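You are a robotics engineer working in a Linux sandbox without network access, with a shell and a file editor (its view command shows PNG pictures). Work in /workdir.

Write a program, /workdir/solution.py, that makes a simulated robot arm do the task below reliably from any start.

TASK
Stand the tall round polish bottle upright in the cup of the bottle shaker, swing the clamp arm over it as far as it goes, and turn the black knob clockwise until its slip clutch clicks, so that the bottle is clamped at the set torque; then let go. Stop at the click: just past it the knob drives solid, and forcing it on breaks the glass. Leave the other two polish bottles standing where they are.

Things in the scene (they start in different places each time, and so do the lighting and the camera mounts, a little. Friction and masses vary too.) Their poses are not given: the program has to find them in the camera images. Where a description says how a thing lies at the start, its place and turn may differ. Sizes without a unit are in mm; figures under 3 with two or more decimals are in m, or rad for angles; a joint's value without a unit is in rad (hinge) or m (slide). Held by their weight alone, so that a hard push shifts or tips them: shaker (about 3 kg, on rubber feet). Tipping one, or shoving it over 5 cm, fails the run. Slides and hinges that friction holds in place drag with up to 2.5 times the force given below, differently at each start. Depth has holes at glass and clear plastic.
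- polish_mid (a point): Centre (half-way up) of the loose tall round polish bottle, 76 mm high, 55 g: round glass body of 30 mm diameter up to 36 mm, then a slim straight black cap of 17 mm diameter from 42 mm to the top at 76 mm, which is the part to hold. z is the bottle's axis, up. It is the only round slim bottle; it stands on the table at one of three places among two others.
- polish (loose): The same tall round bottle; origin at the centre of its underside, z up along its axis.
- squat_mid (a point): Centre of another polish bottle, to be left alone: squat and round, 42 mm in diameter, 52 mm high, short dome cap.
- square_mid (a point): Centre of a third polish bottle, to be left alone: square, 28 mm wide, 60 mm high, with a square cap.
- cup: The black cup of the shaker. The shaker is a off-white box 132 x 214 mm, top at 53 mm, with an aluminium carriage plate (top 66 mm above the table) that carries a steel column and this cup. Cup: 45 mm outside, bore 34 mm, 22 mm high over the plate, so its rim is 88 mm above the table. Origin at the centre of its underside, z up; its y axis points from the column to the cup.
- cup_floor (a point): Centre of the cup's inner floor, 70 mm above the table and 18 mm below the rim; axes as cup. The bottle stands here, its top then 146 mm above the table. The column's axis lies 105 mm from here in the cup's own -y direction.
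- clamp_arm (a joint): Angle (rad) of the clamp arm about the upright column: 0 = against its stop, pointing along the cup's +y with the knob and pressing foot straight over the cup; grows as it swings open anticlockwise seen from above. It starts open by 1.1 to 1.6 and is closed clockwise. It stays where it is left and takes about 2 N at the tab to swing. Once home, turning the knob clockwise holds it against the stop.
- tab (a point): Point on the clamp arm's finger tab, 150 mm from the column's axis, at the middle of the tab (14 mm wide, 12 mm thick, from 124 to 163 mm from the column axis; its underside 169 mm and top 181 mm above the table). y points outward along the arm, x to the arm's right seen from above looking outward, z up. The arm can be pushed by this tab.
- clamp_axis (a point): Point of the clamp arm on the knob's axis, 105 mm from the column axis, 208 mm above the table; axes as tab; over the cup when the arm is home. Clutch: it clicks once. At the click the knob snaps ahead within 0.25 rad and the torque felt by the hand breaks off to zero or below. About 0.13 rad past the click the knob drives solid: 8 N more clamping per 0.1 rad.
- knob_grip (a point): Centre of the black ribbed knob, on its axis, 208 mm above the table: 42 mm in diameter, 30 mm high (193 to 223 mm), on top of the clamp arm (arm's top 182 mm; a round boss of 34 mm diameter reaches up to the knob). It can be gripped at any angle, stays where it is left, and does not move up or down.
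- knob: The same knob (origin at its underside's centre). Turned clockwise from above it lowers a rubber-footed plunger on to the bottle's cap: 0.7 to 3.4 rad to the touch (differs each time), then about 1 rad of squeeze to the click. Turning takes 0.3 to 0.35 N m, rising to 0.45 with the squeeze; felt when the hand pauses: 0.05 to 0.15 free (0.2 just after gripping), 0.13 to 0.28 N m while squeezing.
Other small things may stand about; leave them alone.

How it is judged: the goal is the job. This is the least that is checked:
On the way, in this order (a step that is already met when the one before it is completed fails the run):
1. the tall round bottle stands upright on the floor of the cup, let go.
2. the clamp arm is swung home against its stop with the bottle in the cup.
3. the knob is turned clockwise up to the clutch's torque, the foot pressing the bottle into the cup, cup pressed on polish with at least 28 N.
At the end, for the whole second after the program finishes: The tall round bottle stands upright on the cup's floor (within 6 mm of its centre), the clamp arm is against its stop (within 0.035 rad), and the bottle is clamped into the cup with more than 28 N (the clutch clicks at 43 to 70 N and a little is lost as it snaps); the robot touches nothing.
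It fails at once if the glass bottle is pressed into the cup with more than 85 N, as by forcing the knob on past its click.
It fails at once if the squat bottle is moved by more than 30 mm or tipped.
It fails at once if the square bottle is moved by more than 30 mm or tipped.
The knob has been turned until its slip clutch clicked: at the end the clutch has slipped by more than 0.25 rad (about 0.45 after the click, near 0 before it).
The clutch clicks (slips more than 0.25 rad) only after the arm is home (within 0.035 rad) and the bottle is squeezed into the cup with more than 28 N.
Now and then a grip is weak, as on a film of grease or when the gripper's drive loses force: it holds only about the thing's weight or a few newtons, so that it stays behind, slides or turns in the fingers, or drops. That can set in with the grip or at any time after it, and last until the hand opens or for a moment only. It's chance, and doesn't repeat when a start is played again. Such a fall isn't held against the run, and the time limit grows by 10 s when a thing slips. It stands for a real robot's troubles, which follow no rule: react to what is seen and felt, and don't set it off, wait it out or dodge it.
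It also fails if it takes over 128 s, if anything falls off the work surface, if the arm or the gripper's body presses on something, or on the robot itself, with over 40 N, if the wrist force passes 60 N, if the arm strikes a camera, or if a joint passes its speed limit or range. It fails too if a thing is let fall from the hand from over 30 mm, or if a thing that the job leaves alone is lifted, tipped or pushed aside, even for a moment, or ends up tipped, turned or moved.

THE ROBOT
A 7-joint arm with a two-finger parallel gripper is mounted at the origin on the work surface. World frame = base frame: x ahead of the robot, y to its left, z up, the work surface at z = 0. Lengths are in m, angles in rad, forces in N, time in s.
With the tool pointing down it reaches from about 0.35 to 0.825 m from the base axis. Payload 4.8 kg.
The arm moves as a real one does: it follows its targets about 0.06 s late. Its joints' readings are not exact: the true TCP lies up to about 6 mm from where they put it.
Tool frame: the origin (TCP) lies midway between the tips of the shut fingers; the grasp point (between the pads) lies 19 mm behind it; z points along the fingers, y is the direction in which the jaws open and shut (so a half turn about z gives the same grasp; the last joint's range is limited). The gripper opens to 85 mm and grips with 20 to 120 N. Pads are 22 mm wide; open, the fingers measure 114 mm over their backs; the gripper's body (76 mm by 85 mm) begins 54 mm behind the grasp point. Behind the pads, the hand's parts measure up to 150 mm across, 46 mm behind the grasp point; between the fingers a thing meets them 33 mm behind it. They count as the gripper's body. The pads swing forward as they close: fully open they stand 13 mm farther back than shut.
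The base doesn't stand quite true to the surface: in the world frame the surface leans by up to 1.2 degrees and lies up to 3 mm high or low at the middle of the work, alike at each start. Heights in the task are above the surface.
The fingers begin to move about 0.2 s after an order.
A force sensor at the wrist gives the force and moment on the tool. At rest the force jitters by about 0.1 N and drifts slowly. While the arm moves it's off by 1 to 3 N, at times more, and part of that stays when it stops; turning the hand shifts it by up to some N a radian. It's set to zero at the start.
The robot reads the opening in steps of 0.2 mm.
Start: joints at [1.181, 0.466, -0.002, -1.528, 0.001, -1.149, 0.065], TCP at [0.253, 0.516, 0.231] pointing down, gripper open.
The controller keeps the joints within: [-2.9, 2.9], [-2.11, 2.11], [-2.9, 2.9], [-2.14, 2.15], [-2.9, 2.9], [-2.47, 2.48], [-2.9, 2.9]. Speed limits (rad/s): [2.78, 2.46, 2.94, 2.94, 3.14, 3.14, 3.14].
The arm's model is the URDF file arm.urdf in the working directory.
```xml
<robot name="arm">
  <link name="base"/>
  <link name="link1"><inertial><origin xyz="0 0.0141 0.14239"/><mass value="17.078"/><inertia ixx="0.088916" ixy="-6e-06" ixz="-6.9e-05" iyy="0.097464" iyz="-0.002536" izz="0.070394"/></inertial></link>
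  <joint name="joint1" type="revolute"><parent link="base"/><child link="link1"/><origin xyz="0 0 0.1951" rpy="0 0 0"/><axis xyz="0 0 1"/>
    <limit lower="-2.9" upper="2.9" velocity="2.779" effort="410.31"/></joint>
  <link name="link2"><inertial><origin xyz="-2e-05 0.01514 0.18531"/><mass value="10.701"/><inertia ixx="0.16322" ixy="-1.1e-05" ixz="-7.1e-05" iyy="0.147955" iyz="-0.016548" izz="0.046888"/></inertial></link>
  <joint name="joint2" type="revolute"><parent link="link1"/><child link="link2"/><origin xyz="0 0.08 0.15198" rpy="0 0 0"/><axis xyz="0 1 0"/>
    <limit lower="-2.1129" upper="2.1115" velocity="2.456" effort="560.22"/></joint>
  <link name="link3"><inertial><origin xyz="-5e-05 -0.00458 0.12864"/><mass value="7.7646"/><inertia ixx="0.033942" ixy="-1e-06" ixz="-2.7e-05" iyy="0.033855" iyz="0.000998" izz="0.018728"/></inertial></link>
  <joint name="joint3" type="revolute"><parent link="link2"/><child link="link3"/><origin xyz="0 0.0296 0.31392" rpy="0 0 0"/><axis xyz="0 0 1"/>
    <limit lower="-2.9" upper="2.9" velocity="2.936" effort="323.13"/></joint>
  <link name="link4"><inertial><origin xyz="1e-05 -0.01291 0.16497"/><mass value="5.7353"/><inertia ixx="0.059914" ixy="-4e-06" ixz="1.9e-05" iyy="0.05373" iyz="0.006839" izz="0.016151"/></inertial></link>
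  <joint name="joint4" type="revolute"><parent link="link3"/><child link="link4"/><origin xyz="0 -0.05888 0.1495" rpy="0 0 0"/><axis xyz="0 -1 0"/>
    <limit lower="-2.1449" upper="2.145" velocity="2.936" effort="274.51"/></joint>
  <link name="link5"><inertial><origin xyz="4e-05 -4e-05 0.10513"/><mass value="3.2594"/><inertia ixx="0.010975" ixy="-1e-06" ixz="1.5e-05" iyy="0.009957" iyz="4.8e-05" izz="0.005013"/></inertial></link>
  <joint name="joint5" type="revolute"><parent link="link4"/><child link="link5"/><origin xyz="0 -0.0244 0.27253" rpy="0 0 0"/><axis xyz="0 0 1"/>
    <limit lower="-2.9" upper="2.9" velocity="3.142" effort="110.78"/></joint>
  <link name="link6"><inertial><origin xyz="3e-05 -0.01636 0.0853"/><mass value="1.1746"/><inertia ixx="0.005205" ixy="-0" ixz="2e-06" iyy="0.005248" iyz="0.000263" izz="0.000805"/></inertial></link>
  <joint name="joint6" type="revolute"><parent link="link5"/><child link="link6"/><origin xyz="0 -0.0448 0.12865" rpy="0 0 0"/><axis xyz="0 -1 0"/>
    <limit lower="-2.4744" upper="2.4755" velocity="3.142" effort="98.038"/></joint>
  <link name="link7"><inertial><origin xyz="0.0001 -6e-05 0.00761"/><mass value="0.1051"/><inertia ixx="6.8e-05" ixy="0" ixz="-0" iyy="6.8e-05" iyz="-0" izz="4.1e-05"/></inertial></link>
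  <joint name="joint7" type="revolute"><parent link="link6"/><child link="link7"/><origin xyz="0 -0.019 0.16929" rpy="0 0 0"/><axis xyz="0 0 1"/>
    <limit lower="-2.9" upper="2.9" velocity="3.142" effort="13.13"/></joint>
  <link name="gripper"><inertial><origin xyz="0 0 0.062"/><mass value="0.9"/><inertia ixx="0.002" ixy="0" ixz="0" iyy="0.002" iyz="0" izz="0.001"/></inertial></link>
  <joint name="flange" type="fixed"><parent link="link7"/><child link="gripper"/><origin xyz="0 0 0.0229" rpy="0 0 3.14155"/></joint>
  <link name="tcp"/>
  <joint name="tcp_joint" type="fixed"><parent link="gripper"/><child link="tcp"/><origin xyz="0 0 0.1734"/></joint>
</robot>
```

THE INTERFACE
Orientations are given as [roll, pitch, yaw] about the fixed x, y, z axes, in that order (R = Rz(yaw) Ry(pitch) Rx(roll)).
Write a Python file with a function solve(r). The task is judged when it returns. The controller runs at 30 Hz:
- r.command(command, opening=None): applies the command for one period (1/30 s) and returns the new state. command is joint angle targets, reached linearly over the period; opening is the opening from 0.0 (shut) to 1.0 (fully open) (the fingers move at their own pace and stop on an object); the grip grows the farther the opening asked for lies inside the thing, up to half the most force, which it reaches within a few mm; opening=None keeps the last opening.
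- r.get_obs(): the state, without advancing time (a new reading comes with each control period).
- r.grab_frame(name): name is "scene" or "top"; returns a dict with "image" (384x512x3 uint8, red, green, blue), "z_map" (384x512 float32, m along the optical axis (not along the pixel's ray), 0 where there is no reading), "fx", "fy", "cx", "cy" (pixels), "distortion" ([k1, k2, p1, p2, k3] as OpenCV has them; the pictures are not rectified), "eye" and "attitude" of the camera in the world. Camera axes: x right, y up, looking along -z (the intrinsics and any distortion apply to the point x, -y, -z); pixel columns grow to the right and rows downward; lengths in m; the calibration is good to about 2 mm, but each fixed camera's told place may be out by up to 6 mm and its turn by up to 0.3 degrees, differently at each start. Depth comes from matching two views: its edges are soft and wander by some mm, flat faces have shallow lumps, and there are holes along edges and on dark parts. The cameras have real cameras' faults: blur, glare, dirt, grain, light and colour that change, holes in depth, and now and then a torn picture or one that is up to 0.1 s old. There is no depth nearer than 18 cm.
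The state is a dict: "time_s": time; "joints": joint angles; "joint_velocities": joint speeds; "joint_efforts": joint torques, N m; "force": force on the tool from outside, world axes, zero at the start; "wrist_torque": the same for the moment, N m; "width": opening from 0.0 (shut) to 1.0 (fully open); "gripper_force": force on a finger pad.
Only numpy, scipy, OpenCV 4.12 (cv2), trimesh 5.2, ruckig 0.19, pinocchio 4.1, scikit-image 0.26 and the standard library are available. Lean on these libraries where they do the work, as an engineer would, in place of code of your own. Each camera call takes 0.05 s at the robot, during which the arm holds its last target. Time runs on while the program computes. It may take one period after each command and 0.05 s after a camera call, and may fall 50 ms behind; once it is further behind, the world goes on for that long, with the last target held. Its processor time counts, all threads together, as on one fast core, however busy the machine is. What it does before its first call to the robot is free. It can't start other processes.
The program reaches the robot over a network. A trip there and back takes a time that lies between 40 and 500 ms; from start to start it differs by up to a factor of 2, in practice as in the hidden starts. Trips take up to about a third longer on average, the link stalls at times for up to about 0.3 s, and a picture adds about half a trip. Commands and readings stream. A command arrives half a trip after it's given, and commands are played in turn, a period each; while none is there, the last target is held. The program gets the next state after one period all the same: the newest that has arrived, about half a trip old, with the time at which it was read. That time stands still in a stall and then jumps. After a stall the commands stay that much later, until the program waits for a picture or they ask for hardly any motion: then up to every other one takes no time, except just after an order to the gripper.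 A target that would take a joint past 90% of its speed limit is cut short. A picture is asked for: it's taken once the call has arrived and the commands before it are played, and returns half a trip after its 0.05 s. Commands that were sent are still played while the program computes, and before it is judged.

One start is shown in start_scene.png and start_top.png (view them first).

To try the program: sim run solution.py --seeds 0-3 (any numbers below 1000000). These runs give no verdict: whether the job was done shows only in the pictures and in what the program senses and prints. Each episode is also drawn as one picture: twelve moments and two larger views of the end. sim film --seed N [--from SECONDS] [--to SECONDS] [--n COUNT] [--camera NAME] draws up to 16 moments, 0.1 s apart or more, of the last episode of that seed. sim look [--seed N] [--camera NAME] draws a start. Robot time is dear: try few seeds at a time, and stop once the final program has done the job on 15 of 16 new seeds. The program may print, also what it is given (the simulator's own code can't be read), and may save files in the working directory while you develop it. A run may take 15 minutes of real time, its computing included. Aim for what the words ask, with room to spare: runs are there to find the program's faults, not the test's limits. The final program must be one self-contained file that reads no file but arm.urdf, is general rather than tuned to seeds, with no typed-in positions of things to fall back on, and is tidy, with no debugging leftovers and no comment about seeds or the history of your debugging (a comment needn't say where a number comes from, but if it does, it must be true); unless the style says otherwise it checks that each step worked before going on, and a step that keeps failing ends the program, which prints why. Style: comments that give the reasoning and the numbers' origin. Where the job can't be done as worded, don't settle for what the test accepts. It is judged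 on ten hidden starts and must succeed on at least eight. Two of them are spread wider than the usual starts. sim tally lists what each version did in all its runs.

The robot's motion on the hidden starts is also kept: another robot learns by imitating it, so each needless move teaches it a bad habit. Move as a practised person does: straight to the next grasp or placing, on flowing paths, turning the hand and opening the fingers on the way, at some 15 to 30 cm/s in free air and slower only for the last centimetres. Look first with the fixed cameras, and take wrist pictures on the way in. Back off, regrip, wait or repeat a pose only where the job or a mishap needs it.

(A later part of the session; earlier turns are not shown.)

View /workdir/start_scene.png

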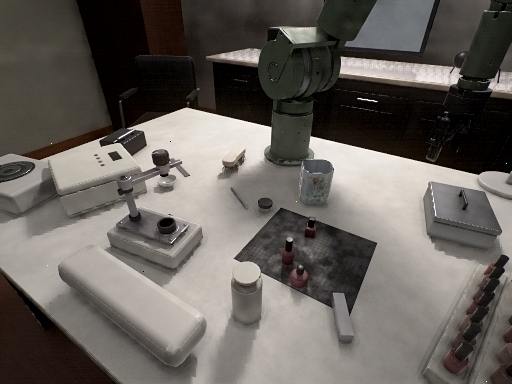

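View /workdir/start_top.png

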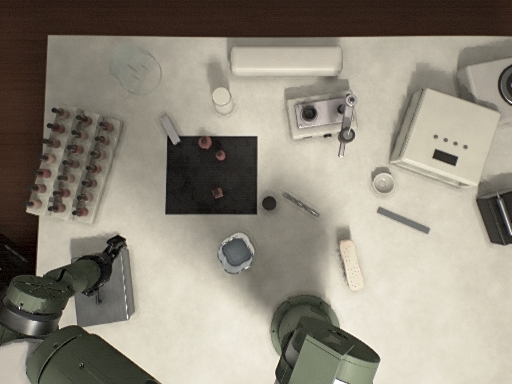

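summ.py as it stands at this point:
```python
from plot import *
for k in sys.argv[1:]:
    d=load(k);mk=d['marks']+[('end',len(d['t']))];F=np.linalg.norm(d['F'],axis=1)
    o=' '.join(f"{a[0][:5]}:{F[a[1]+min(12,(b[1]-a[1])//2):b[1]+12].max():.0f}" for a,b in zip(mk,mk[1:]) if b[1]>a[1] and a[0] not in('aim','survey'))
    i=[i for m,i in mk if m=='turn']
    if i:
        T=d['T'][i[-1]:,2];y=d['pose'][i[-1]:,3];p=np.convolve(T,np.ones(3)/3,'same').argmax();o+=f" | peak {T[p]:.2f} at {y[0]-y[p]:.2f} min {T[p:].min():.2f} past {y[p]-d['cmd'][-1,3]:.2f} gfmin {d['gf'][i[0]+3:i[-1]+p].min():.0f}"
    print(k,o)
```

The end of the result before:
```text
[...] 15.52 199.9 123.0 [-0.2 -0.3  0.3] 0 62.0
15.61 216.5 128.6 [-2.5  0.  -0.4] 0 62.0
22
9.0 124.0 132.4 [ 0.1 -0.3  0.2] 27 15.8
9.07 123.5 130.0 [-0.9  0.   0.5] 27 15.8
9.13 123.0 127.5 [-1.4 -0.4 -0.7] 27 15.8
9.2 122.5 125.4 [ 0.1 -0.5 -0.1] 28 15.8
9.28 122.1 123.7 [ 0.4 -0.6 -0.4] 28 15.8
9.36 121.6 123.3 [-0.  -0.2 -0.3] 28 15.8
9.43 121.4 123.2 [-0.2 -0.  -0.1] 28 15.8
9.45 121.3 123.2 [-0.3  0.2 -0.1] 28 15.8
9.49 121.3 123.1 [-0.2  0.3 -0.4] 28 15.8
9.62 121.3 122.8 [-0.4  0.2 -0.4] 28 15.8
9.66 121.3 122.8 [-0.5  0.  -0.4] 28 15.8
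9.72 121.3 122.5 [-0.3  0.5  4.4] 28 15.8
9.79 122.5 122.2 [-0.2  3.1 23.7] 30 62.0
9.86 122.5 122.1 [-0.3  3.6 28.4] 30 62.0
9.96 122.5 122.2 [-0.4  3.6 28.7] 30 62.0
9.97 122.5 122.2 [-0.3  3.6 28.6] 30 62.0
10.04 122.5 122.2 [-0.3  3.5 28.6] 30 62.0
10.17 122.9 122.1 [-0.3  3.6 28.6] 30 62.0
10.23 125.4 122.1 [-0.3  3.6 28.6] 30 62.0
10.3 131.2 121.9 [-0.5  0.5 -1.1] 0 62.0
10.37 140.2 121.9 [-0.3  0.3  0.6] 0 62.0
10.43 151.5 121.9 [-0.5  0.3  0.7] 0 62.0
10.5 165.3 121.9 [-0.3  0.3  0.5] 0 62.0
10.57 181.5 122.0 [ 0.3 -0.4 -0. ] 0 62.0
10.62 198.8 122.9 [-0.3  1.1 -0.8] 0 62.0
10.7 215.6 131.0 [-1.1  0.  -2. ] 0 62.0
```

```bash
cd /workdir && cat > t25.py <<'E'
import pickle,numpy as np,solution as S,collections,types
log,fr,marks=pickle.load(open('logs/22.pkl','rb'))
class Q:
    def __init__(s): s.o=dict(log[0][2]);s.v=0
    def get_obs(s): return s.o
    def grab_frame(s,n): return dict((n,f) for n,f,_ in fr[:2])[n]
    def command(s,q,op):
        s.v=max(s.v,(np.abs(q-s.o['joints'])*30/[2.78,2.46,2.94,2.94,3.14,3.14,3.14]).max());s.o=dict(s.o,joints=np.array(q));return s.o
J0=S.Job(Q());S.Camera=lambda r,n:getattr(J0,n)
rng=np.random.default_rng(0);res=collections.Counter();vm=0
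for i in range(250):
    home=rng.uniform(1.0,2.15);mid=np.array([rng.uniform(.5,.72),rng.uniform(-.22,.14)]);opened=rng.uniform(1.05,1.7)
    cup=mid+.052*S.heading(home);sh=types.SimpleNamespace(cup=cup,column=cup-.105*S.heading(home),home=home,opened=opened)
    b=np.array([rng.uniform(.4,.72),rng.uniform(.12,.38)])
    S.Job.survey=lambda s:(sh,b);q=Q();J=S.Job(q);J.grip_cap=lambda:True;J.empty_handed=lambda:False
    J.turn=lambda f,last:J.robot.move([(S.pose(J.robot.target,J.robot.target[2],last),.1)]);J.grip_knob=lambda:0
    try:
        J.pick(b);J.carry();J.robot.move([(J.holding(cup,.07),.05)])
        try:J.swing_arm()
        except S.Failure as e:
            if 'not felt' not in str(e):raise
        J.clamp(cup);res['ok',J.half_turn>0]+=1;vm=max(vm,q.v)
    except S.Failure as e: res[str(e)[:20]]+=1;print(e,mid,home,opened,b)
print(res,vm)
E
python t25.py; awk 'length>120' solution.py; python -m pyflakes solution.py 2>&1 | head
```

```text
Counter({('ok', True): 151, ('ok', False): 99}) 0.7625021707328623
```

```bash
cd /workdir && sim run solution.py --seeds 200-207
```

```text
seed 200: ran (27.79 s, 0.1 s of it while the program computed)
  peaks (forces smoothed over 0.04 s; joint_speed as a share of its limit): {'wrist_N': 30.18, 'joint_speed': 0.65}
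  printed:
    Done: the bottle is clamped; the clutch clicked after 2.4 rad.
seed 201: ran (26.3 s, 0.07 s of it while the program computed)
  peaks (forces smoothed over 0.04 s; joint_speed as a share of its limit): {'wrist_N': 27.03, 'joint_speed': 0.64}
  printed:
    Done: the bottle is clamped; the clutch clicked after 2.5 rad.
seed 202: ran (27.71 s, 0.07 s of it while the program computed)
  peaks (forces smoothed over 0.04 s; joint_speed as a share of its limit): {'wrist_N': 17.76, 'joint_speed': 0.65}
  printed:
    Done: the bottle is clamped; the clutch clicked after 2.8 rad.
seed 203: ran (23.79 s, 0.06 s of it while the program computed)
  peaks (forces smoothed over 0.04 s; joint_speed as a share of its limit): {'wrist_N': 44.97, 'joint_speed': 0.68}
  printed:
    Done: the bottle is clamped; the clutch clicked after 1.6 rad.
seed 204: ran (29.82 s, 0.18 s of it while the program computed)
  peaks (forces smoothed over 0.04 s; joint_speed as a share of its limit): {'wrist_N': 42.38, 'joint_speed': 0.71}
  printed:
    Done: the bottle is clamped; the clutch clicked after 3.3 rad.
seed 205: ran (40.66 s, 0.15 s of it while the program computed)
  peaks (forces smoothed over 0.04 s; joint_speed as a share of its limit): {'wrist_N': 28.68, 'joint_speed': 0.65}
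  printed:
    The bottle caught on the cup's rim; lining it up again.
    The bottle caught on the cup's rim; lining it up again.
    The bottle caught on the cup's rim; lining it up again.
    The bottle caught on the cup's rim; lining it up again.
    Done: the bottle is clamped; the clutch clicked after 3.6 rad.
seed 206: ran (31.39 s, 0.07 s of it while the program computed)
  peaks (forces smoothed over 0.04 s; joint_speed as a share of its limit): {'wrist_N': 29.9, 'joint_speed': 0.65}
  printed:
    Done: the bottle is clamped; the clutch clicked after 3.7 rad.
seed 207: ran (28.93 s, 0.14 s of it while the program computed)
  peaks (forces smoothed over 0.04 s; joint_speed as a share of its limit): {'wrist_N': 34.17, 'joint_speed': 0.64}
  printed:
    Done: the bottle is clamped; the clutch clicked after 2.7 rad.
seed 200 drawn, picture: /workdir/pics/film_50_200.png
seed 201 drawn, picture: /workdir/pics/film_50_201.png
seed 202 drawn, picture: /workdir/pics/film_50_202.png
seed 203 drawn, picture: /workdir/pics/film_50_203.png
seed 204 drawn, picture: /workdir/pics/film_50_204.png
seed 205 drawn, picture: /workdir/pics/film_50_205.png
seed 206 drawn, picture: /workdir/pics/film_50_206.png
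seed 207 drawn, picture: /workdir/pics/film_50_207.png
8 run
```

```bash
cd /workdir && cat > mont.py <<'E'
import cv2,sys,glob,numpy as np
T=[]
for s in sys.argv[1:]:
    im=cv2.imread(sorted(glob.glob(f'pics/film_*_{s}.png'),key=lambda f:int(f.split('_')[1]))[-1])[675:,600:]
    c=cv2.resize(im[110:340,90:420],None,fx=1.45,fy=1.45,interpolation=cv2.INTER_CUBIC);cv2.putText(c,s,(5,20),0,.7,(0,255,255),2);T.append(c)
T+=[T[0]*0]*(-len(T)%4)
cv2.imwrite('v.png',np.vstack([np.hstack(T[i:i+4]) for i in range(0,len(T),4)]))
E
python mont.py 200 201 202 203 204 205 206 207
```

View /workdir/v.png

View /workdir/pics/film_50_205.png

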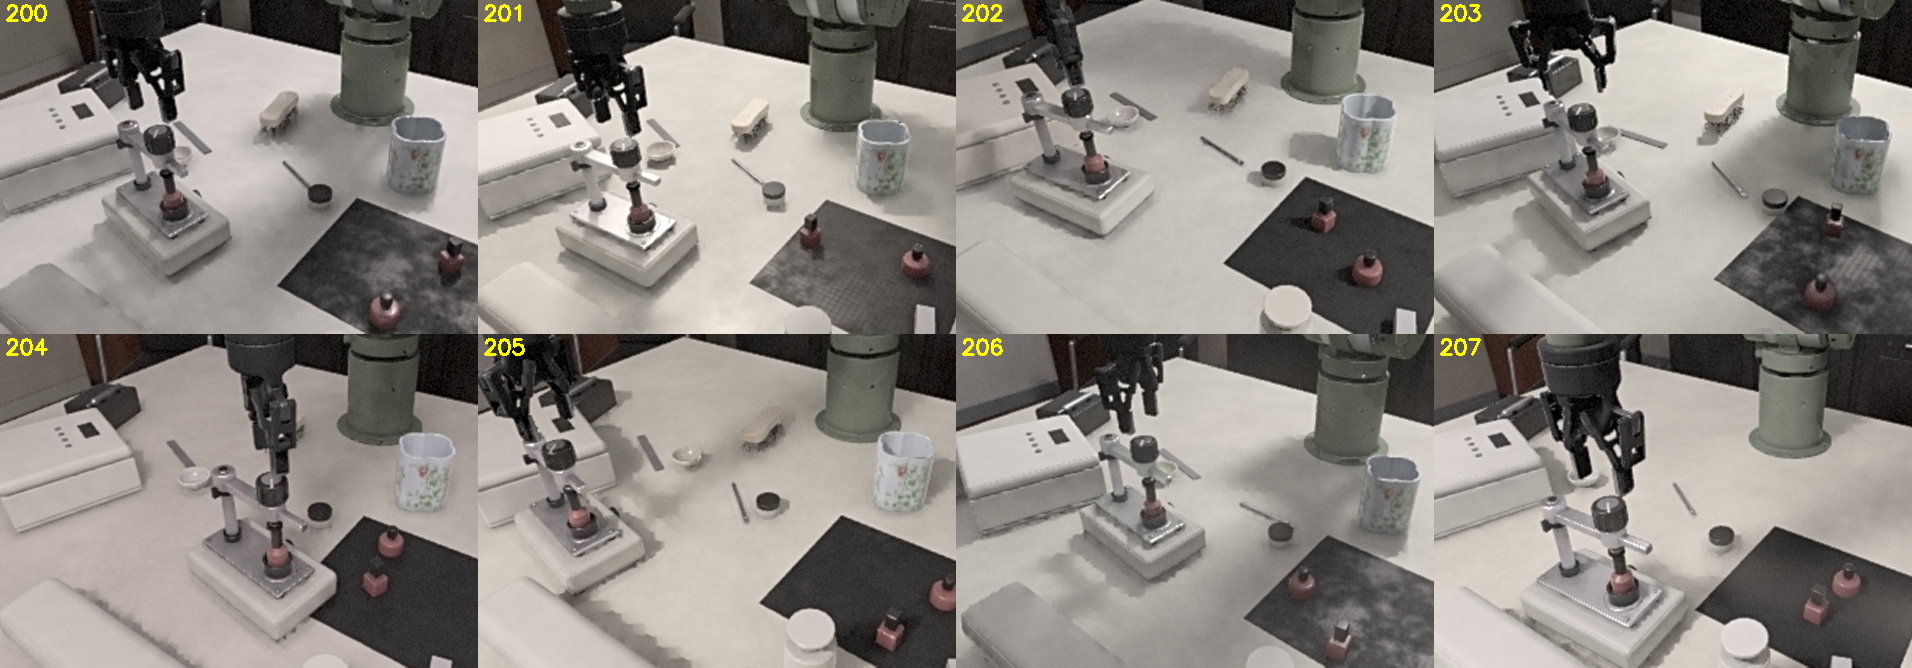

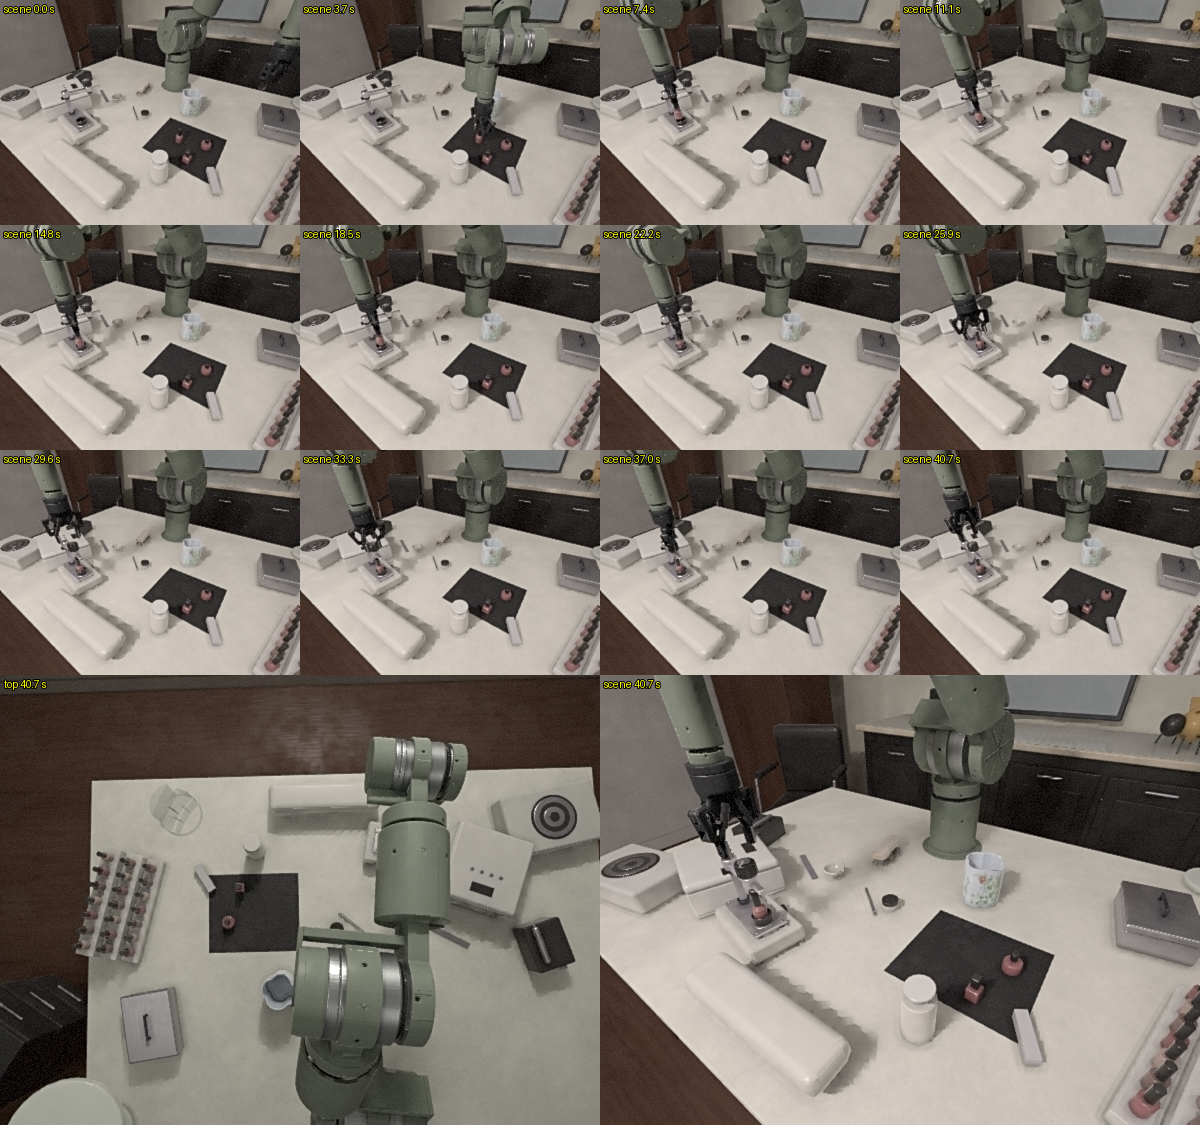

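```bash
cd /workdir && sim run dev.py --seeds 203-205 | grep -v picture; python summ.py 25 26 27
```

```text
seed 203: ran (24.03 s, 0.07 s of it while the program computed)
  peaks (forces smoothed over 0.04 s; joint_speed as a share of its limit): {'wrist_N': 32.51, 'joint_speed': 0.68}
  printed:
    survey 0.0 [0.4181 0.377 ] pose [244.9 512.9 236. ] hold 0.0 w 85.0 0.0
     cup [ 0.6244 -0.0882] [-0.0055  0.0064] 1.41 1.25
    aim 5.3 [ 0.6193 -0.0885] pose [630.1 -78.7 161.6] hold 52.8 w 15.0 58.5
    lower 8.2 7.702449179712235 pose [620.7 -88.3 123. ] hold 52.8 w 16.0 27.5
    swing_arm 14.0 [ 0.6242 -0.0904] pose [654.8 -44.7 162.9] hold 52.8 w 62.0 4.8
    follow_through 19.9 clicked pose [624.4 -90.  193.9] hold 52.8 w 39.5 61.8
    turn 19.9 True pose [624.4 -90.  193.9] hold 52.8 w 39.5 61.8
    Done: the bottle is clamped; the clutch clicked after 1.6 rad.
    log 25
seed 204: ran (29.67 s, 0.07 s of it while the program computed)
  peaks (forces smoothed over 0.04 s; joint_speed as a share of its limit): {'wrist_N': 27.86, 'joint_speed': 0.71}
  printed:
    survey 0.0 [0.3713 0.4535] pose [244.9 512.9 236. ] hold 0.0 w 85.0 0.0
     cup [0.6102 0.1425] [ 0.0019 -0.0002] 1.41 1.1
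    aim 6.0 [0.6123 0.1431] pose [617.3 149.4 161. ] hold 52.9 w 15.0 58.5
    lower 9.2 15.191869844100692 pose [612.8 143.1 122.9] hold 52.9 w 16.0 28.1
    swing_arm 14.8 [0.6116 0.1434] pose [641.9 185.9 163. ] hold 52.9 w 62.0 3.0
    follow_through 25.3 clicked pose [610.7 143.6 193.4] hold 52.9 w 39.5 59.6
    turn 25.3 True pose [610.7 143.6 193.4] hold 52.9 w 39.5 59.6
    Done: the bottle is clamped; the clutch clicked after 3.4 rad.
    log 26
seed 205: ran (47.43 s, 0.08 s of it while the program computed)
  peaks (forces smoothed over 0.04 s; joint_speed as a share of its limit): {'wrist_N': 56.33, 'joint_speed': 0.64}
  printed:
    survey 0.0 [0.4855 0.2676] pose [244.9 512.9 236. ] hold 0.0 w 85.0 0.0
     cup [ 0.6939 -0.1324] [-0.008   0.0058] 1.38 1.32
    aim 5.7 [ 0.6921 -0.129 ] pose [ 698.6 -122.6  162.7] hold 52.9 w 15.0 58.5
    lower 7.3 7.877491931435529 pose [ 692.1 -129.6  140.7] hold 52.9 w 16.0 27.7
    seen_in_cup 7.3 False pose [ 691.9 -129.5  138.2] hold 52.9 w 16.0 26.7
    The bottle caught on the cup's rim; lining it up again.
    lower 9.0 5.546474331912289 pose [ 694.8 -129.9  141.1] hold 50.2 w 16.0 27.4
    seen_in_cup 9.0 False pose [ 695.7 -130.1  140.8] hold 50.2 w 16.0 28.8
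    The bottle caught on the cup's rim; lining it up again.
    lower 11.4 12.490947449783206 pose [ 696.9 -127.1  141. ] hold 52.8 w 16.0 28.0
    seen_in_cup 11.4 False pose [ 697.7 -127.2  140.9] hold 52.8 w 16.0 29.2
    The bottle caught on the cup's rim; lining it up again.
    lower 13.9 6.469824138965502 pose [ 696.4 -128.7  141.1] hold 52.9 w 16.0 27.3
    seen_in_cup 13.9 False pose [ 697.1 -128.8  140.8] hold 52.9 w 16.0 29.3
    The bottle caught on the cup's rim; lining it up again.
    lower 16.3 6.969247721895764 pose [ 695.2 -129.4  141.1] hold 52.8 w 16.0 27.4
    seen_in_cup 16.3 False pose [ 695.9 -129.9  140.8] hold 52.8 w 16.0 29.1
    The bottle caught on the cup's rim; lining it up again.
    lower 18.8 6.000814632945885 pose [ 693.  -131.9  140.7] hold 52.8 w 16.0 27.2
    seen_in_cup 18.8 False pose [ 692.8 -131.8  137.4] hold 52.8 w 16.0 26.6
    The bottle caught on the cup's rim; lining it up again.
    lower 22.0 28.667540909388848 pose [ 690.9 -132.3  123.2] hold 49.4 w 16.0 29.4
    seen_in_cup 22.0 True pose [ 692.1 -132.8  122.8] hold 49.4 w 16.0 31.5
    swing_arm 27.7 [ 0.6949 -0.1342] pose [726.8 -90.1 162.8] hold 49.4 w 62.0 3.2
    follow_through 39.7 clicked pose [ 693.1 -131.7  193. ] hold 49.4 w 39.5 62.8
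    turn 39.7 True pose [ 693.1 -131.7  193. ] hold 49.4 w 39.5 62.8
    Done: the bottle is clamped; the clutch clicked after 3.6 rad.
    log 27
3 run
25 pick:17 carry:4 lower:33 swing:22 clamp:12 grip_:14 turn:10 follo:9 | peak 0.46 at 1.55 min -0.25 past 0.27 gfmin 61
26 pick:5 carry:4 lower:28 swing:28 clamp:17 grip_:11 turn:18 follo:11 | peak 0.46 at 3.28 min -0.25 past 0.30 gfmin 59
27 pick:6 carry:5 lower:8 seen_:6 lower:21 seen_:21 lower:28 seen_:28 lower:30 seen_:29 lower:26 seen_:26 lower:6 seen_:1 lower:57 swing:53 clamp:17 grip_:11 turn:25 follo:19 | peak 0.45 at 3.50 min -0.25 past 0.27 gfmin 61
```

```bash
cd /workdir && cat > t26.py <<'E'
import pickle,sys,numpy as np,solution as S,cv2,mc
np.set_printoptions(precision=1,suppress=True,linewidth=200)
k=int(sys.argv[1]);log,fr,marks=pickle.load(open(f'logs/{k}.pkl','rb'));print(marks)
J,r,_=mc.job(k);rb=J.robot;sc=J.scene;sh=J.shaker
st=[i for m,i in marks if m=='lower'];en=[i for m,i in marks if m=='seen_in_cup']
for a,b in zip(st,en):
    rb.read(log[a][2]);f0,m0=rb.force.copy(),rb.moment.copy();print('--')
    for c,op,o in log[b-5:b+5]:
        rb.read(dict(o,joints=c));t=rb.pose[:3].copy();rb.read(o);f,m=rb.force-f0,rb.moment-m0
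        ab=m[:2]-(S.SENSOR_Z+.053)*np.array([f[1],-f[0]])
        print(round(o['time_s'],2),t*1e3,rb.pose[:3]*1e3,f,'side',rb.side_force(m,.053),'cop',np.array([-ab[1],ab[0]])/max(f[2],1)*1e3)
T=[]
print('cup',sh.cup*1e3,'tocam',J.to_camera)
for n,f,i in fr:
    if n!='scene':continue
    sc.load(f);rb.read(log[min(i+1,len(log)-1)][2]);J.hold_z=.0529
    u,w=np.round(sc.project(np.r_[sh.cup_seen['scene'],.1])).astype(int);im=cv2.resize(f['image'][w-25:w+25,u-20:u+20,::-1],None,fx=8,fy=8,interpolation=cv2.INTER_CUBIC)
    def dr(P,col):
        h=cv2.convexHull((((sc.project(P)-[u-20,w-25]+.5)*8-.5)).astype(np.int32));cv2.polylines(im,[h],True,col,1)
    cs=sh.cup_seen['scene'];dr(S.CUP+[*cs,0],(0,255,0));dr(S.BORE+[*cs,0],(255,255,0))
    c=J.sighted_centre()
    if c is not None and i:
        b=rb.pose[:2]+cs-c;z=rb.pose[2]-J.hold_z;dr(S.BODY+[*b,z],(0,255,255));xy,m=sc.match_bottle(np.r_[b,z],9)
        print(i,'hand',rb.pose[:3]*1e3,'centre',c*1e3,'colour only',(rb.pose[:2]+cs-xy)*1e3,round(m,2))
    T.append(im)
T+=[T[0]*0]*(-len(T)%5)
cv2.imwrite('v.png',np.vstack([np.hstack(T[i:i+5]) for i in range(0,len(T),5)]))
E
python t26.py 27
```

View /workdir/v.png

```text
[('survey', 0), ('pick', 0), ('carry', 92), ('aim', 167), ('lower', 171), ('seen_in_cup', 220), ('lower', 243), ('seen_in_cup', 271), ('lower', 298), ('seen_in_cup', 342), ('lower', 372), ('seen_in_cup', 417), ('lower', 446), ('seen_in_cup', 490), ('lower', 519), ('seen_in_cup', 565), ('lower', 590), ('seen_in_cup', 660), ('swing_arm', 660), ('clamp', 832), ('grip_knob', 933), ('turn', 961), ('follow_through', 1186)]
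--
8.41 [ 692.1 -129.   138.7] [ 692.4 -129.4  142.4] [0.2 0.6 1.4] side [-0.  0.] cop [-37.5 -98.9]
8.44 [ 692.1 -129.   138.5] [ 692.3 -129.6  141.8] [0.8 0.5 1.1] side [-0.  -0.1] cop [-175.3 -128.8]
8.48 [ 692.1 -129.   138.3] [ 692.1 -129.6  141.1] [0.8 0.2 2.5] side [0.1 0.1] cop [-70.4 -10.1]
8.52 [ 692.1 -129.   138. ] [ 692.1 -129.6  140.7] [ 0.7 -0.6  8.5] side [ 0.2 -0.4] cop [-14.5   6.2]
8.55 [ 692.1 -129.   140.7] [ 692.2 -129.6  140.4] [ 0.3 -1.1  9.1] side [-0.3 -0.7] cop [-15.2   9.5]
9.04 [ 692.1 -129.   140.7] [ 691.9 -129.6  138.2] [ 0.1 -2.9  0.9] side [-0.5 -3.2] cop [-144.3  -73.4]
9.07 [ 692.1 -129.   140.8] [ 691.9 -129.6  138.2] [ 0.1 -2.8  1. ] side [-0.5 -3.2] cop [-151.1  -80.5]
9.08 [ 692.1 -129.1  141.2] [ 691.9 -129.6  138.2] [ 0.2 -2.8  0.9] side [-0.5 -3.1] cop [-160.8  -86.4]
9.11 [ 692.1 -129.1  141.8] [ 691.9 -129.6  138.2] [ 0.2 -2.8  0.9] side [-0.5 -3.2] cop [-154.8  -92.3]
9.14 [ 692.1 -129.2  142.8] [ 691.9 -129.6  138.2] [ 0.2 -2.8  0.9] side [-0.5 -3.1] cop [-154.6  -63.8]
--
10.56 [ 695.2 -129.2  139.8] [ 695.3 -130.   142.7] [ 1.1  0.9 -0.1] side [-0.1  0. ] cop [-288.9 -206.8]
10.59 [ 695.2 -129.2  139.6] [ 695.  -130.   141.8] [0.3 0.7 0. ] side [-0.1  0. ] cop [-113.8 -158.1]
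10.61 [ 695.2 -129.2  139.3] [ 694.9 -129.9  141.5] [ 0.3  0.9 -0.1] side [-0.1  0. ] cop [ -95.1 -210.7]
10.64 [ 695.2 -129.2  139.1] [ 694.8 -129.9  141.1] [-0.8  0.3  6.3] side [-0.5 -0. ] cop [ 11.6 -14.7]
10.68 [ 695.2 -129.2  141.1] [ 694.9 -129.9  141. ] [-1.7 -0.1  8.8] side [-1.2 -0.3] cop [12.6 -5.8]
11.23 [ 695.2 -129.2  141.1] [ 695.7 -130.1  140.8] [-4.7  0.4 21.1] side [-3.9  0. ] cop [ 9.5 -3.5]
11.27 [ 695.2 -129.2  141.3] [ 695.7 -130.1  140.8] [-4.7  0.2 21.1] side [-3.8  0. ] cop [ 9.8 -2.8]
11.3 [ 695.2 -129.2  141.6] [ 695.7 -130.1  140.8] [-4.6  0.3 21.1] side [-3.8  0. ] cop [ 9.6 -3.1]
11.34 [ 695.3 -129.3  142.2] [ 695.7 -130.1  140.8] [-4.7  0.4 21.1] side [-3.8  0.1] cop [ 9.5 -4.1]
11.38 [ 695.3 -129.4  143.2] [ 695.8 -130.1  140.8] [-4.7  0.3 21.1] side [-3.9  0.1] cop [ 8.8 -2.8]
--
13.43 [ 696.5 -127.4  138.7] [ 696.8 -127.1  141.7] [-0.2  0.1  0.2] side [-0.1  0.1] cop [11.6  0.9]
13.47 [ 696.5 -127.4  138.4] [ 696.8 -127.1  141.4] [-0.2 -0.2  0.1] side [-0.1 -0. ] cop [ 8.6 39. ]
13.5 [ 696.5 -127.4  138.2] [ 696.8 -127.1  141.2] [-0.2 -0.2  4.2] side [ 0.1 -0.1] cop [15.7  3.3]
13.53 [ 696.5 -127.4  138. ] [ 696.9 -127.1  141. ] [-1.  -0.7 13.2] side [-0.7 -0.4] cop [7.  5.4]
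13.54 [ 696.5 -127.4  141. ] [ 696.9 -127.2  141. ] [-1.3 -1.  15.2] side [-0.9 -0.4] cop [5.9 9.2]
14.07 [ 696.5 -127.4  141.1] [ 697.7 -127.3  140.9] [-6.5 -1.8 27.5] side [-5.3 -1.2] cop [10.9  5.7]
14.07 [ 696.5 -127.4  141.2] [ 697.6 -127.3  140.9] [-6.5 -1.8 27.6] side [-5.4 -1.1] cop [9.7 6. ]
14.11 [ 696.6 -127.4  141.5] [ 697.7 -127.3  140.9] [-6.5 -1.9 27.6] side [-5.4 -1.1] cop [9.8 6.2]
14.14 [ 696.6 -127.4  142.2] [ 697.7 -127.3  140.9] [-6.5 -1.8 27.6] side [-5.3 -1.1] cop [9.8 6.5]
14.2 [ 696.7 -127.4  143.2] [ 697.7 -127.3  140.9] [-6.5 -1.8 27.5] side [-5.3 -1.1] cop [11.   6.4]
--
16.4 [ 696.  -128.8  138.5] [ 696.3 -128.6  141.7] [ 0.1 -0.2 -0.2] side [0.  0.1] cop [-12.2  77.9]
16.43 [ 696.  -128.8  138.3] [ 696.3 -128.7  141.6] [ 0.1 -0.4 -0.3] side [0.  0.1] cop [ -8.1 113.4]
16.47 [ 696.  -128.8  138. ] [ 696.3 -128.7  141.4] [-0.  -0.4 -0.3] side [0. 0.] cop [16.1 94. ]
16.51 [ 696.  -128.8  137.8] [ 696.4 -128.7  141.1] [-0.6 -0.8  6.5] side [-0.2  0. ] cop [17.2 31. ]
16.54 [ 696.  -128.8  141.1] [ 696.4 -128.7  141. ] [-2.  -1.2 15.3] side [-1.2 -0.1] cop [12.3 17.5]
17.09 [ 696.  -128.8  141.2] [ 697.1 -128.8  140.8] [-7.  -2.  28.1] side [-5.7 -0.9] cop [11.7  9.4]
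17.13 [ 696.1 -128.8  141.3] [ 697.1 -128.8  140.8] [-7.1 -2.1 28.1] side [-5.7 -0.8] cop [12.4 10.4]
17.17 [ 696.1 -128.8  141.6] [ 697.2 -128.8  140.8] [-7.1 -2.1 28.1] side [-5.7 -0.8] cop [12.5 10.4]
17.2 [ 696.2 -128.8  142.3] [ 697.1 -128.8  140.8] [-7.1 -1.9 28.1] side [-5.7 -0.8] cop [11.8  9.4]
17.23 [ 696.3 -128.8  143.3] [ 697.1 -128.8  140.8] [-7.1 -2.  28.1] side [-5.7 -0.8] cop [12.  10.1]
--
19.37 [ 694.9 -129.8  138.7] [ 695.2 -129.5  141.8] [ 0.1  0.  -0.2] side [ 0. -0.] cop [-19.3 -14.9]
19.4 [ 694.9 -129.8  138.4] [ 695.2 -129.4  141.6] [-0.2 -0.1 -0.4] side [-0.1 -0. ] cop [36.5 10.2]
19.43 [ 694.9 -129.8  138.2] [ 695.2 -129.4  141.4] [-0.1  0.2 -0.3] side [-0. -0.] cop [ 27.4 -66.1]
19.47 [ 694.9 -129.8  138. ] [ 695.2 -129.4  141.1] [-0.8  0.2  7. ] side [-0.5  0. ] cop [10.1 -6.1]
19.5 [ 694.9 -129.8  141.1] [ 695.2 -129.5  140.9] [-2.3 -0.1 16.4] side [-1.4 -0.1] cop [12.5  0.3]
20.01 [ 694.9 -129.8  141.1] [ 695.9 -129.9  140.7] [-5.8  0.6 24.9] side [-4.9  0.9] cop [9.6 2.8]
20.07 [ 694.9 -129.8  141.2] [ 695.9 -129.9  140.8] [-5.8  0.6 25. ] side [-4.9  0.9] cop [9.3 2.8]
20.1 [ 694.9 -129.8  141.6] [ 695.9 -129.9  140.7] [-5.9  0.6 24.9] side [-4.9  0.9] cop [9.6 2.3]
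20.13 [ 695.  -129.8  142.2] [ 695.9 -129.9  140.7] [-5.9  0.5 24.9] side [-4.9  0.8] cop [9.9 3. ]
20.15 [ 695.1 -129.8  143.2] [ 695.9 -129.9  140.8] [-5.8  0.6 24.9] side [-4.8  0.9] cop [9.6 2.5]
--
22.34 [ 692.9 -131.8  138.1] [ 693.1 -132.   141.8] [-0.1 -0.1  0.4] side [-0.1  0. ] cop [ 9. 21.]
22.38 [ 692.9 -131.8  137.9] [ 693.1 -131.9  141.4] [-0.4 -0.  -0.1] side [-0.1  0. ] cop [74.6 12.5]
22.42 [ 692.9 -131.8  137.7] [ 693.1 -131.9  141. ] [-0.3 -0.3  2. ] side [-0.2  0.1] cop [16.9 47. ]
22.45 [ 692.9 -131.8  137.5] [ 693.  -131.9  140.7] [-1.1  0.6  6.5] side [-0.5  0.4] cop [20.3 -7.9]
22.49 [ 692.8 -131.8  140.7] [ 693.  -131.9  140.2] [-1.  -0.2 -0.3] side [-0.5  0.2] cop [126.6 108. ]
23.02 [ 692.9 -131.8  140.7] [ 692.7 -131.8  137.5] [-0.3  0.1 -0.1] side [-0.4  0.1] cop [-21.3  -1.7]
23.05 [ 692.9 -131.8  140.8] [ 692.6 -131.8  137.5] [ 0.5 -0.1  0.3] side [-0.  0.] cop [-129.8   25.4]
23.07 [ 692.8 -131.8  141.2] [ 692.4 -131.8  137.5] [ 0.3 -0.1  0.2] side [-0.   0.1] cop [-85.7  29.9]
23.1 [ 692.8 -131.8  141.8] [ 692.1 -131.7  137.5] [0.3 0.1 0.4] side [-0.1  0. ] cop [-105.5  -21.3]
23.13 [ 692.8 -131.8  142.8] [ 691.9 -131.7  137.5] [0.1 0.1 0.3] side [-0.   0.1] cop [-32.5 -13.6]
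--
26.01 [ 690.9 -132.5  120.8] [ 690.9 -132.4  126.8] [-0.1  0.4 -0. ] side [0. 0.] cop [ 22.9 -96.8]
26.04 [ 690.9 -132.5  120.6] [ 690.8 -132.4  125.5] [0.2 1.1 0.4] side [0.  0.1] cop [ -40.2 -244.4]
26.07 [ 690.9 -132.5  120.3] [ 690.8 -132.3  124.3] [-0.   0.9  1.1] side [-0.   0.1] cop [   8.6 -187.7]
26.12 [ 690.9 -132.5  120.1] [ 690.9 -132.3  123.2] [ 2.7  1.5 28.7] side [1.8 1.3] cop [-7.5 -2.2]
26.15 [ 690.9 -132.5  123.2] [ 691.3 -132.4  122.8] [ 0.3  4.6 57.6] side [-0.1  4.2] cop [-1.6 -1.8]
26.63 [ 690.9 -132.5  123.2] [ 692.1 -132.8  122.8] [-5.2  9.5 52.7] side [-4.2  8.6] cop [ 4.9 -4.2]
26.69 [ 690.9 -132.5  123.2] [ 692.1 -132.8  122.8] [-5.3  9.4 52.6] side [-4.2  8.7] cop [ 5.  -3.3]
26.73 [ 690.9 -132.5  123.2] [ 692.1 -132.8  122.8] [-5.3  9.5 52.7] side [-4.1  8.7] cop [ 5.5 -3.4]
26.77 [ 690.9 -132.5  123.2] [ 692.1 -132.8  122.7] [-5.3  9.5 52.7] side [-4.2  8.7] cop [ 5.1 -3.6]
26.8 [ 690.9 -132.5  123.2] [ 692.1 -132.8  122.8] [-5.2  9.5 52.7] side [-4.2  8.7] cop [ 4.7 -3.8]
cup [ 693.9 -132.4] tocam [0.4 0.9]
171 hand [ 698.3 -122.8  161.7] centre [ 692.3 -127.9] colour only [ 691.  -129.7] 0.97
220 hand [ 691.9 -129.6  138.2] centre [ 694.3 -125.9] colour only [ 689.7 -132.2] 0.96
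271 hand [ 695.7 -130.1  140.8] centre [ 694.  -127.4] colour only [ 690.7 -131.9] 0.97
342 hand [ 697.6 -127.3  140.9] centre [ 693.5 -128.8] colour only [ 691.2 -131. ] 0.97
417 hand [ 697.1 -128.8  140.8] centre [ 694.4 -128.1] colour only [ 690.8 -132.1] 0.97
490 hand [ 695.9 -129.9  140.8] centre [ 694.4 -128.6] colour only [ 691.  -131.2] 0.96
565 hand [ 692.6 -131.8  137.5] centre [ 694.2 -125. ] colour only [ 690. -132.] 0.96
660 hand [ 692.1 -132.8  122.8] centre [ 694.6 -124. ] colour only [ 694.6 -124. ] 0.91
```

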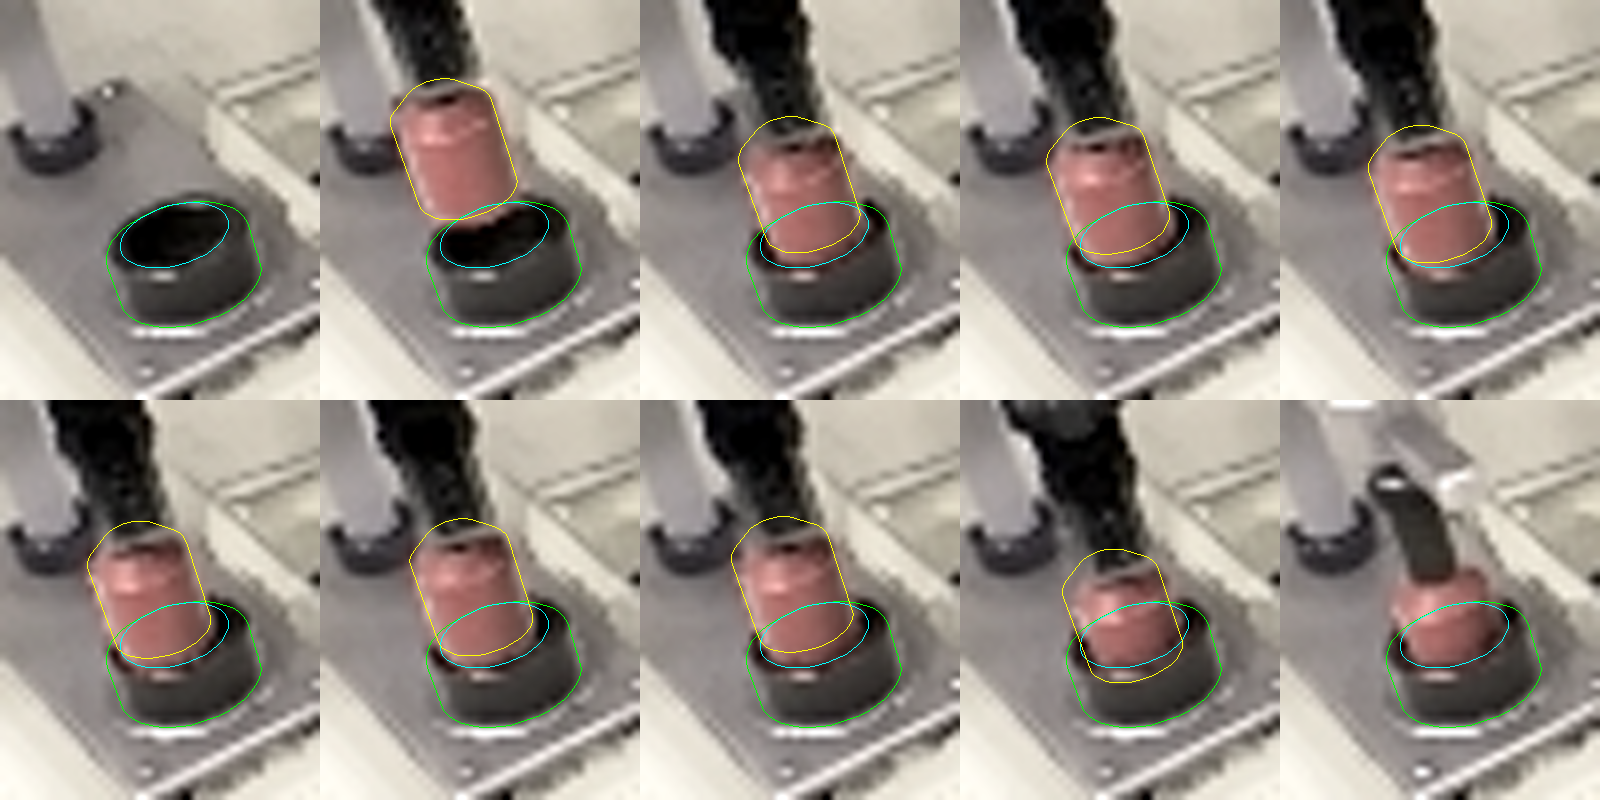

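```bash
cd /workdir && cat > t27.py <<'E'
import pickle,sys,numpy as np,solution as S,cv2,mc
np.set_printoptions(precision=1,suppress=True,linewidth=200)
A=[]
for k in range(0,28):
    log,fr,marks=pickle.load(open(f'logs/{k}.pkl','rb'));m=dict(marks)
    try: J,r,_=mc.job(k)
    except Exception as e: print(k,'x',e);continue
    rb=J.robot;sc=J.scene;sh=J.shaker;v=J.to_camera;B=np.array([v,[-v[1],v[0]]])
    if 'follow_through' not in m or 'swing_arm' not in m or 'carry' not in m: print(k,list(m));continue
    rb.read(log[m['carry']][2]);J.hold_z=rb.pose[2]+.0007
    P=[]
    for c,op,o in log[m['turn']+20:m['follow_through']]: rb.read(o);P.append(rb.pose[:2].copy())
    kn=np.mean(P,0);rb.read(log[m['swing_arm']-6][2]);fl=rb.pose[:2].copy();cs=sh.cup_seen['scene']
    print(k,'floor-knob',B@(fl-kn)*1e3,'prior-knob',B@(sh.cup-kn)*1e3)
    for n,f,i in fr:
        if n!='scene' or not m['carry']<i<m['swing_arm']:continue
        sc.load(f);rb.read(log[i][2]);z=rb.pose[2]-J.hold_z
        if z<.08:continue
        xy,mt=sc.match_bottle(np.r_[rb.pose[:2]+cs-sh.cup,z],9);e,ft=sc.fit_outline(S.solid([(.015,z),(.015,z+.03)]),xy,(2.5,1.5),True)
        a=B@(rb.pose[:2]+cs-e-kn)*1e3;b=B@(rb.pose[:2]+cs-xy-kn)*1e3
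        lo=[j for mm,j in marks if mm=='lower' and j<i];x=''
        if lo and z<.092:
            p=rb.pose[:2].copy();f1,m1=rb.force.copy(),rb.moment.copy();rb.read(log[lo[-1]][2]);f,mo=f1-rb.force,m1-rb.moment
            ab=mo[:2]-(S.SENSOR_Z+.053)*np.array([f[1],-f[0]]);x=f'at {B@(p-kn)*1e3} Fz {f[2]:.0f} cop {B@np.array([-ab[1],ab[0]])/max(f[2],1)*1e3}'
        else: A.append(np.r_[a,b,B@(sh.cup-kn)*1e3])
        print('    z %.1f'%(z*1e3),'edge',a,round(ft,2),'colour',b,round(mt,2),x)
A=np.array(A);A=A[np.abs(A[:,0])<7];print(len(A),A.mean(0),A.std(0),'mean of both',((A[:,0]+A[:,2])/2).std())
E
python t27.py
```

```text
0 ['reach', 'close', 'carry', 'insert', 'release', 'totab', 'swing', 'creep', 'toknob', 'grip', 'turn', 'held', 'open']
1 ['reach', 'close', 'carry', 'insert', 'p', 'rim']
2 ['reach', 'close', 'carry', 'insert', 'p', 'rim']
3 ['reach', 'close', 'carry', 'insert', 'p', 'rim']
4 ['survey', 'pick', 'carry', 'aim', 'lower', 'swing_arm', 'turn_knob', 'grip_knob', 'turn']
5 ['survey', 'pick', 'carry', 'aim', 'lower', 'swing_arm', 'turn_knob', 'grip_knob', 'turn']
6 floor-knob [-1.1  1.3] prior-knob [0.3 0.4]
    z 95.2 edge [-0.2  1.5] 1.0 colour [-3.1 -0.1] 0.97 
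7 floor-knob [-0.8 -0.5] prior-knob [ 0.8 -0.4]
    z 96.9 edge [ 0.4 -0.5] 1.0 colour [-2.4 -0.9] 0.95 
8 floor-knob [-1.5  8.4] prior-knob [-1.7  5.2]
    z 97.6 edge [-0.9  6.3] 1.0 colour [-2.9  7.2] 0.97 
    z 87.8 edge [0.9 5.4] 1.0 colour [-1.9  7.1] 0.98 at [-1.7  5.5] Fz 11 cop [-16.1  -8.3]
    z 87.3 edge [1.6 6. ] 1.0 colour [-1.9  7.1] 0.97 at [-1.9  5.8] Fz 14 cop [-18.9  -6.9]
    z 84.3 edge [2.7 6.8] 0.93 colour [-2.8  7.2] 0.97 at [-2.3  6.8] Fz -15 cop [194.8 140.3]
9 ['survey', 'pick', 'carry', 'find_again', 'still_standing', 'stand_up']
10 ['survey', 'pick', 'carry', 'seen_in_cup', 'find_again', 'still_standing', 'stand_up']
11 ['survey', 'pick', 'carry', 'find_again', 'still_standing', 'stand_up', 'aim', 'lower', 'seen_in_cup']
12 floor-knob [-1.7  4.3] prior-knob [-0.2  4.8]
    z 95.6 edge [-1.1  4.3] 1.0 colour [-1.4  4.8] 0.96 
13 floor-knob [-0.2  3.1] prior-knob [-0.1  2.4]
    z 96.0 edge [0.5 2.8] 1.0 colour [-2.4  2.8] 0.97 
14 floor-knob [0.3 3.5] prior-knob [1.5 2.5]
    z 107.3 edge [0.1 3.8] 1.0 colour [-3.8  3.6] 0.96 
15 floor-knob [-0.8  0.7] prior-knob [4.1 2.9]
    z 106.9 edge [-0.2  0.1] 1.0 colour [-2.9  0.1] 0.88 
16 floor-knob [-0.7 -0.4] prior-knob [0.3 0.1]
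    z 109.3 edge [-0.4 -0.7] 1.0 colour [-2.   0.3] 0.96 
17 floor-knob [-0.5  2.3] prior-knob [-0.   4.2]
    z 108.9 edge [-0.7  2.4] 1.0 colour [-2.2  4.3] 0.93 
18 floor-knob [-0.4  1.9] prior-knob [1.6 0. ]
    z 109.2 edge [1.  2.8] 0.88 colour [-3.1  2.5] 0.94 
19 floor-knob [ 0.3 -1.5] prior-knob [4.7 1. ]
    z 109.3 edge [-0.1 -0.8] 1.0 colour [-3.5 -1.4] 0.93 
    z 87.3 edge [ 0.9 -1.5] 0.73 colour [-3.5 -0.9] 0.91 at [ 4.9 -1.7] Fz 49 cop [ 8.8 -2.5]
20 floor-knob [-2.1  3.1] prior-knob [-4.2  1.3]
    z 107.4 edge [-1.6  3.2] 1.0 colour [-5.3  4. ] 0.97 
21 floor-knob [-1.6  1.8] prior-knob [-0.5 -0.4]
    z 108.2 edge [-1.3  2.1] 0.93 colour [-2.7  2.4] 0.96 
22 floor-knob [-0.7  2.4] prior-knob [-3.7  0.2]
    z 107.5 edge [-0.7  2.5] 0.88 colour [-2.1  0.6] 0.96 
23 floor-knob [-0.7  0.9] prior-knob [-4.1 -2.6]
    z 107.6 edge [-0.3  1.3] 1.0 colour [-3.6 -0.1] 0.97 
24 floor-knob [-5.   3.6] prior-knob [-2.1  3. ]
    z 108.4 edge [-5.   3.7] 1.0 colour [-7.8  3.5] 0.98 
25 floor-knob [-0.8  4.3] prior-knob [1.5 1. ]
    z 108.9 edge [-1.5  5. ] 0.93 colour [-5.2  6.8] 0.83 
26 floor-knob [ 0.9 -1.5] prior-knob [-1.2 -0.4]
    z 108.2 edge [ 0.5 -1.5] 1.0 colour [-2.1 -0.3] 0.97 
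27 floor-knob [-0.9  2.4] prior-knob [ 0.4 -0.2]
    z 109.4 edge [3. 3.] 0.87 colour [1.5 3.9] 0.97 
    z 85.3 edge [6.4 2.3] 1.0 colour [-1.3  3.2] 0.96 at [2.  2.8] Fz 1 cop [-130.    96.6]
    z 87.9 edge [4.9 1.9] 1.0 colour [-0.2  3. ] 0.97 at [ 3.3 -0.8] Fz 21 cop [  1.1 -10.1]
    z 88.0 edge [3.5 1.8] 0.69 colour [-0.2  3. ] 0.97 at [ 6.6 -1.3] Fz 28 cop [10.  -7.3]
    z 87.9 edge [4.3 1.3] 0.69 colour [-0.2  3. ] 0.97 at [ 5.  -1.5] Fz 28 cop [13.7 -6.3]
    z 87.8 edge [4. 1.] 0.88 colour [-0.2  3. ] 0.96 at [ 3.5 -0.9] Fz 25 cop [ 6.8 -7.4]
    z 84.6 edge [7.1 2.7] 1.0 colour [0.1 3.6] 0.96 at [0.4 1.1] Fz -0 cop [-11.   18.3]
19 [-0.5  2.2 -3.   2.3 -0.1  1.3] [1.5 2.  1.8 2.5 2.3 2. ] mean of both 1.5664012850071474
```

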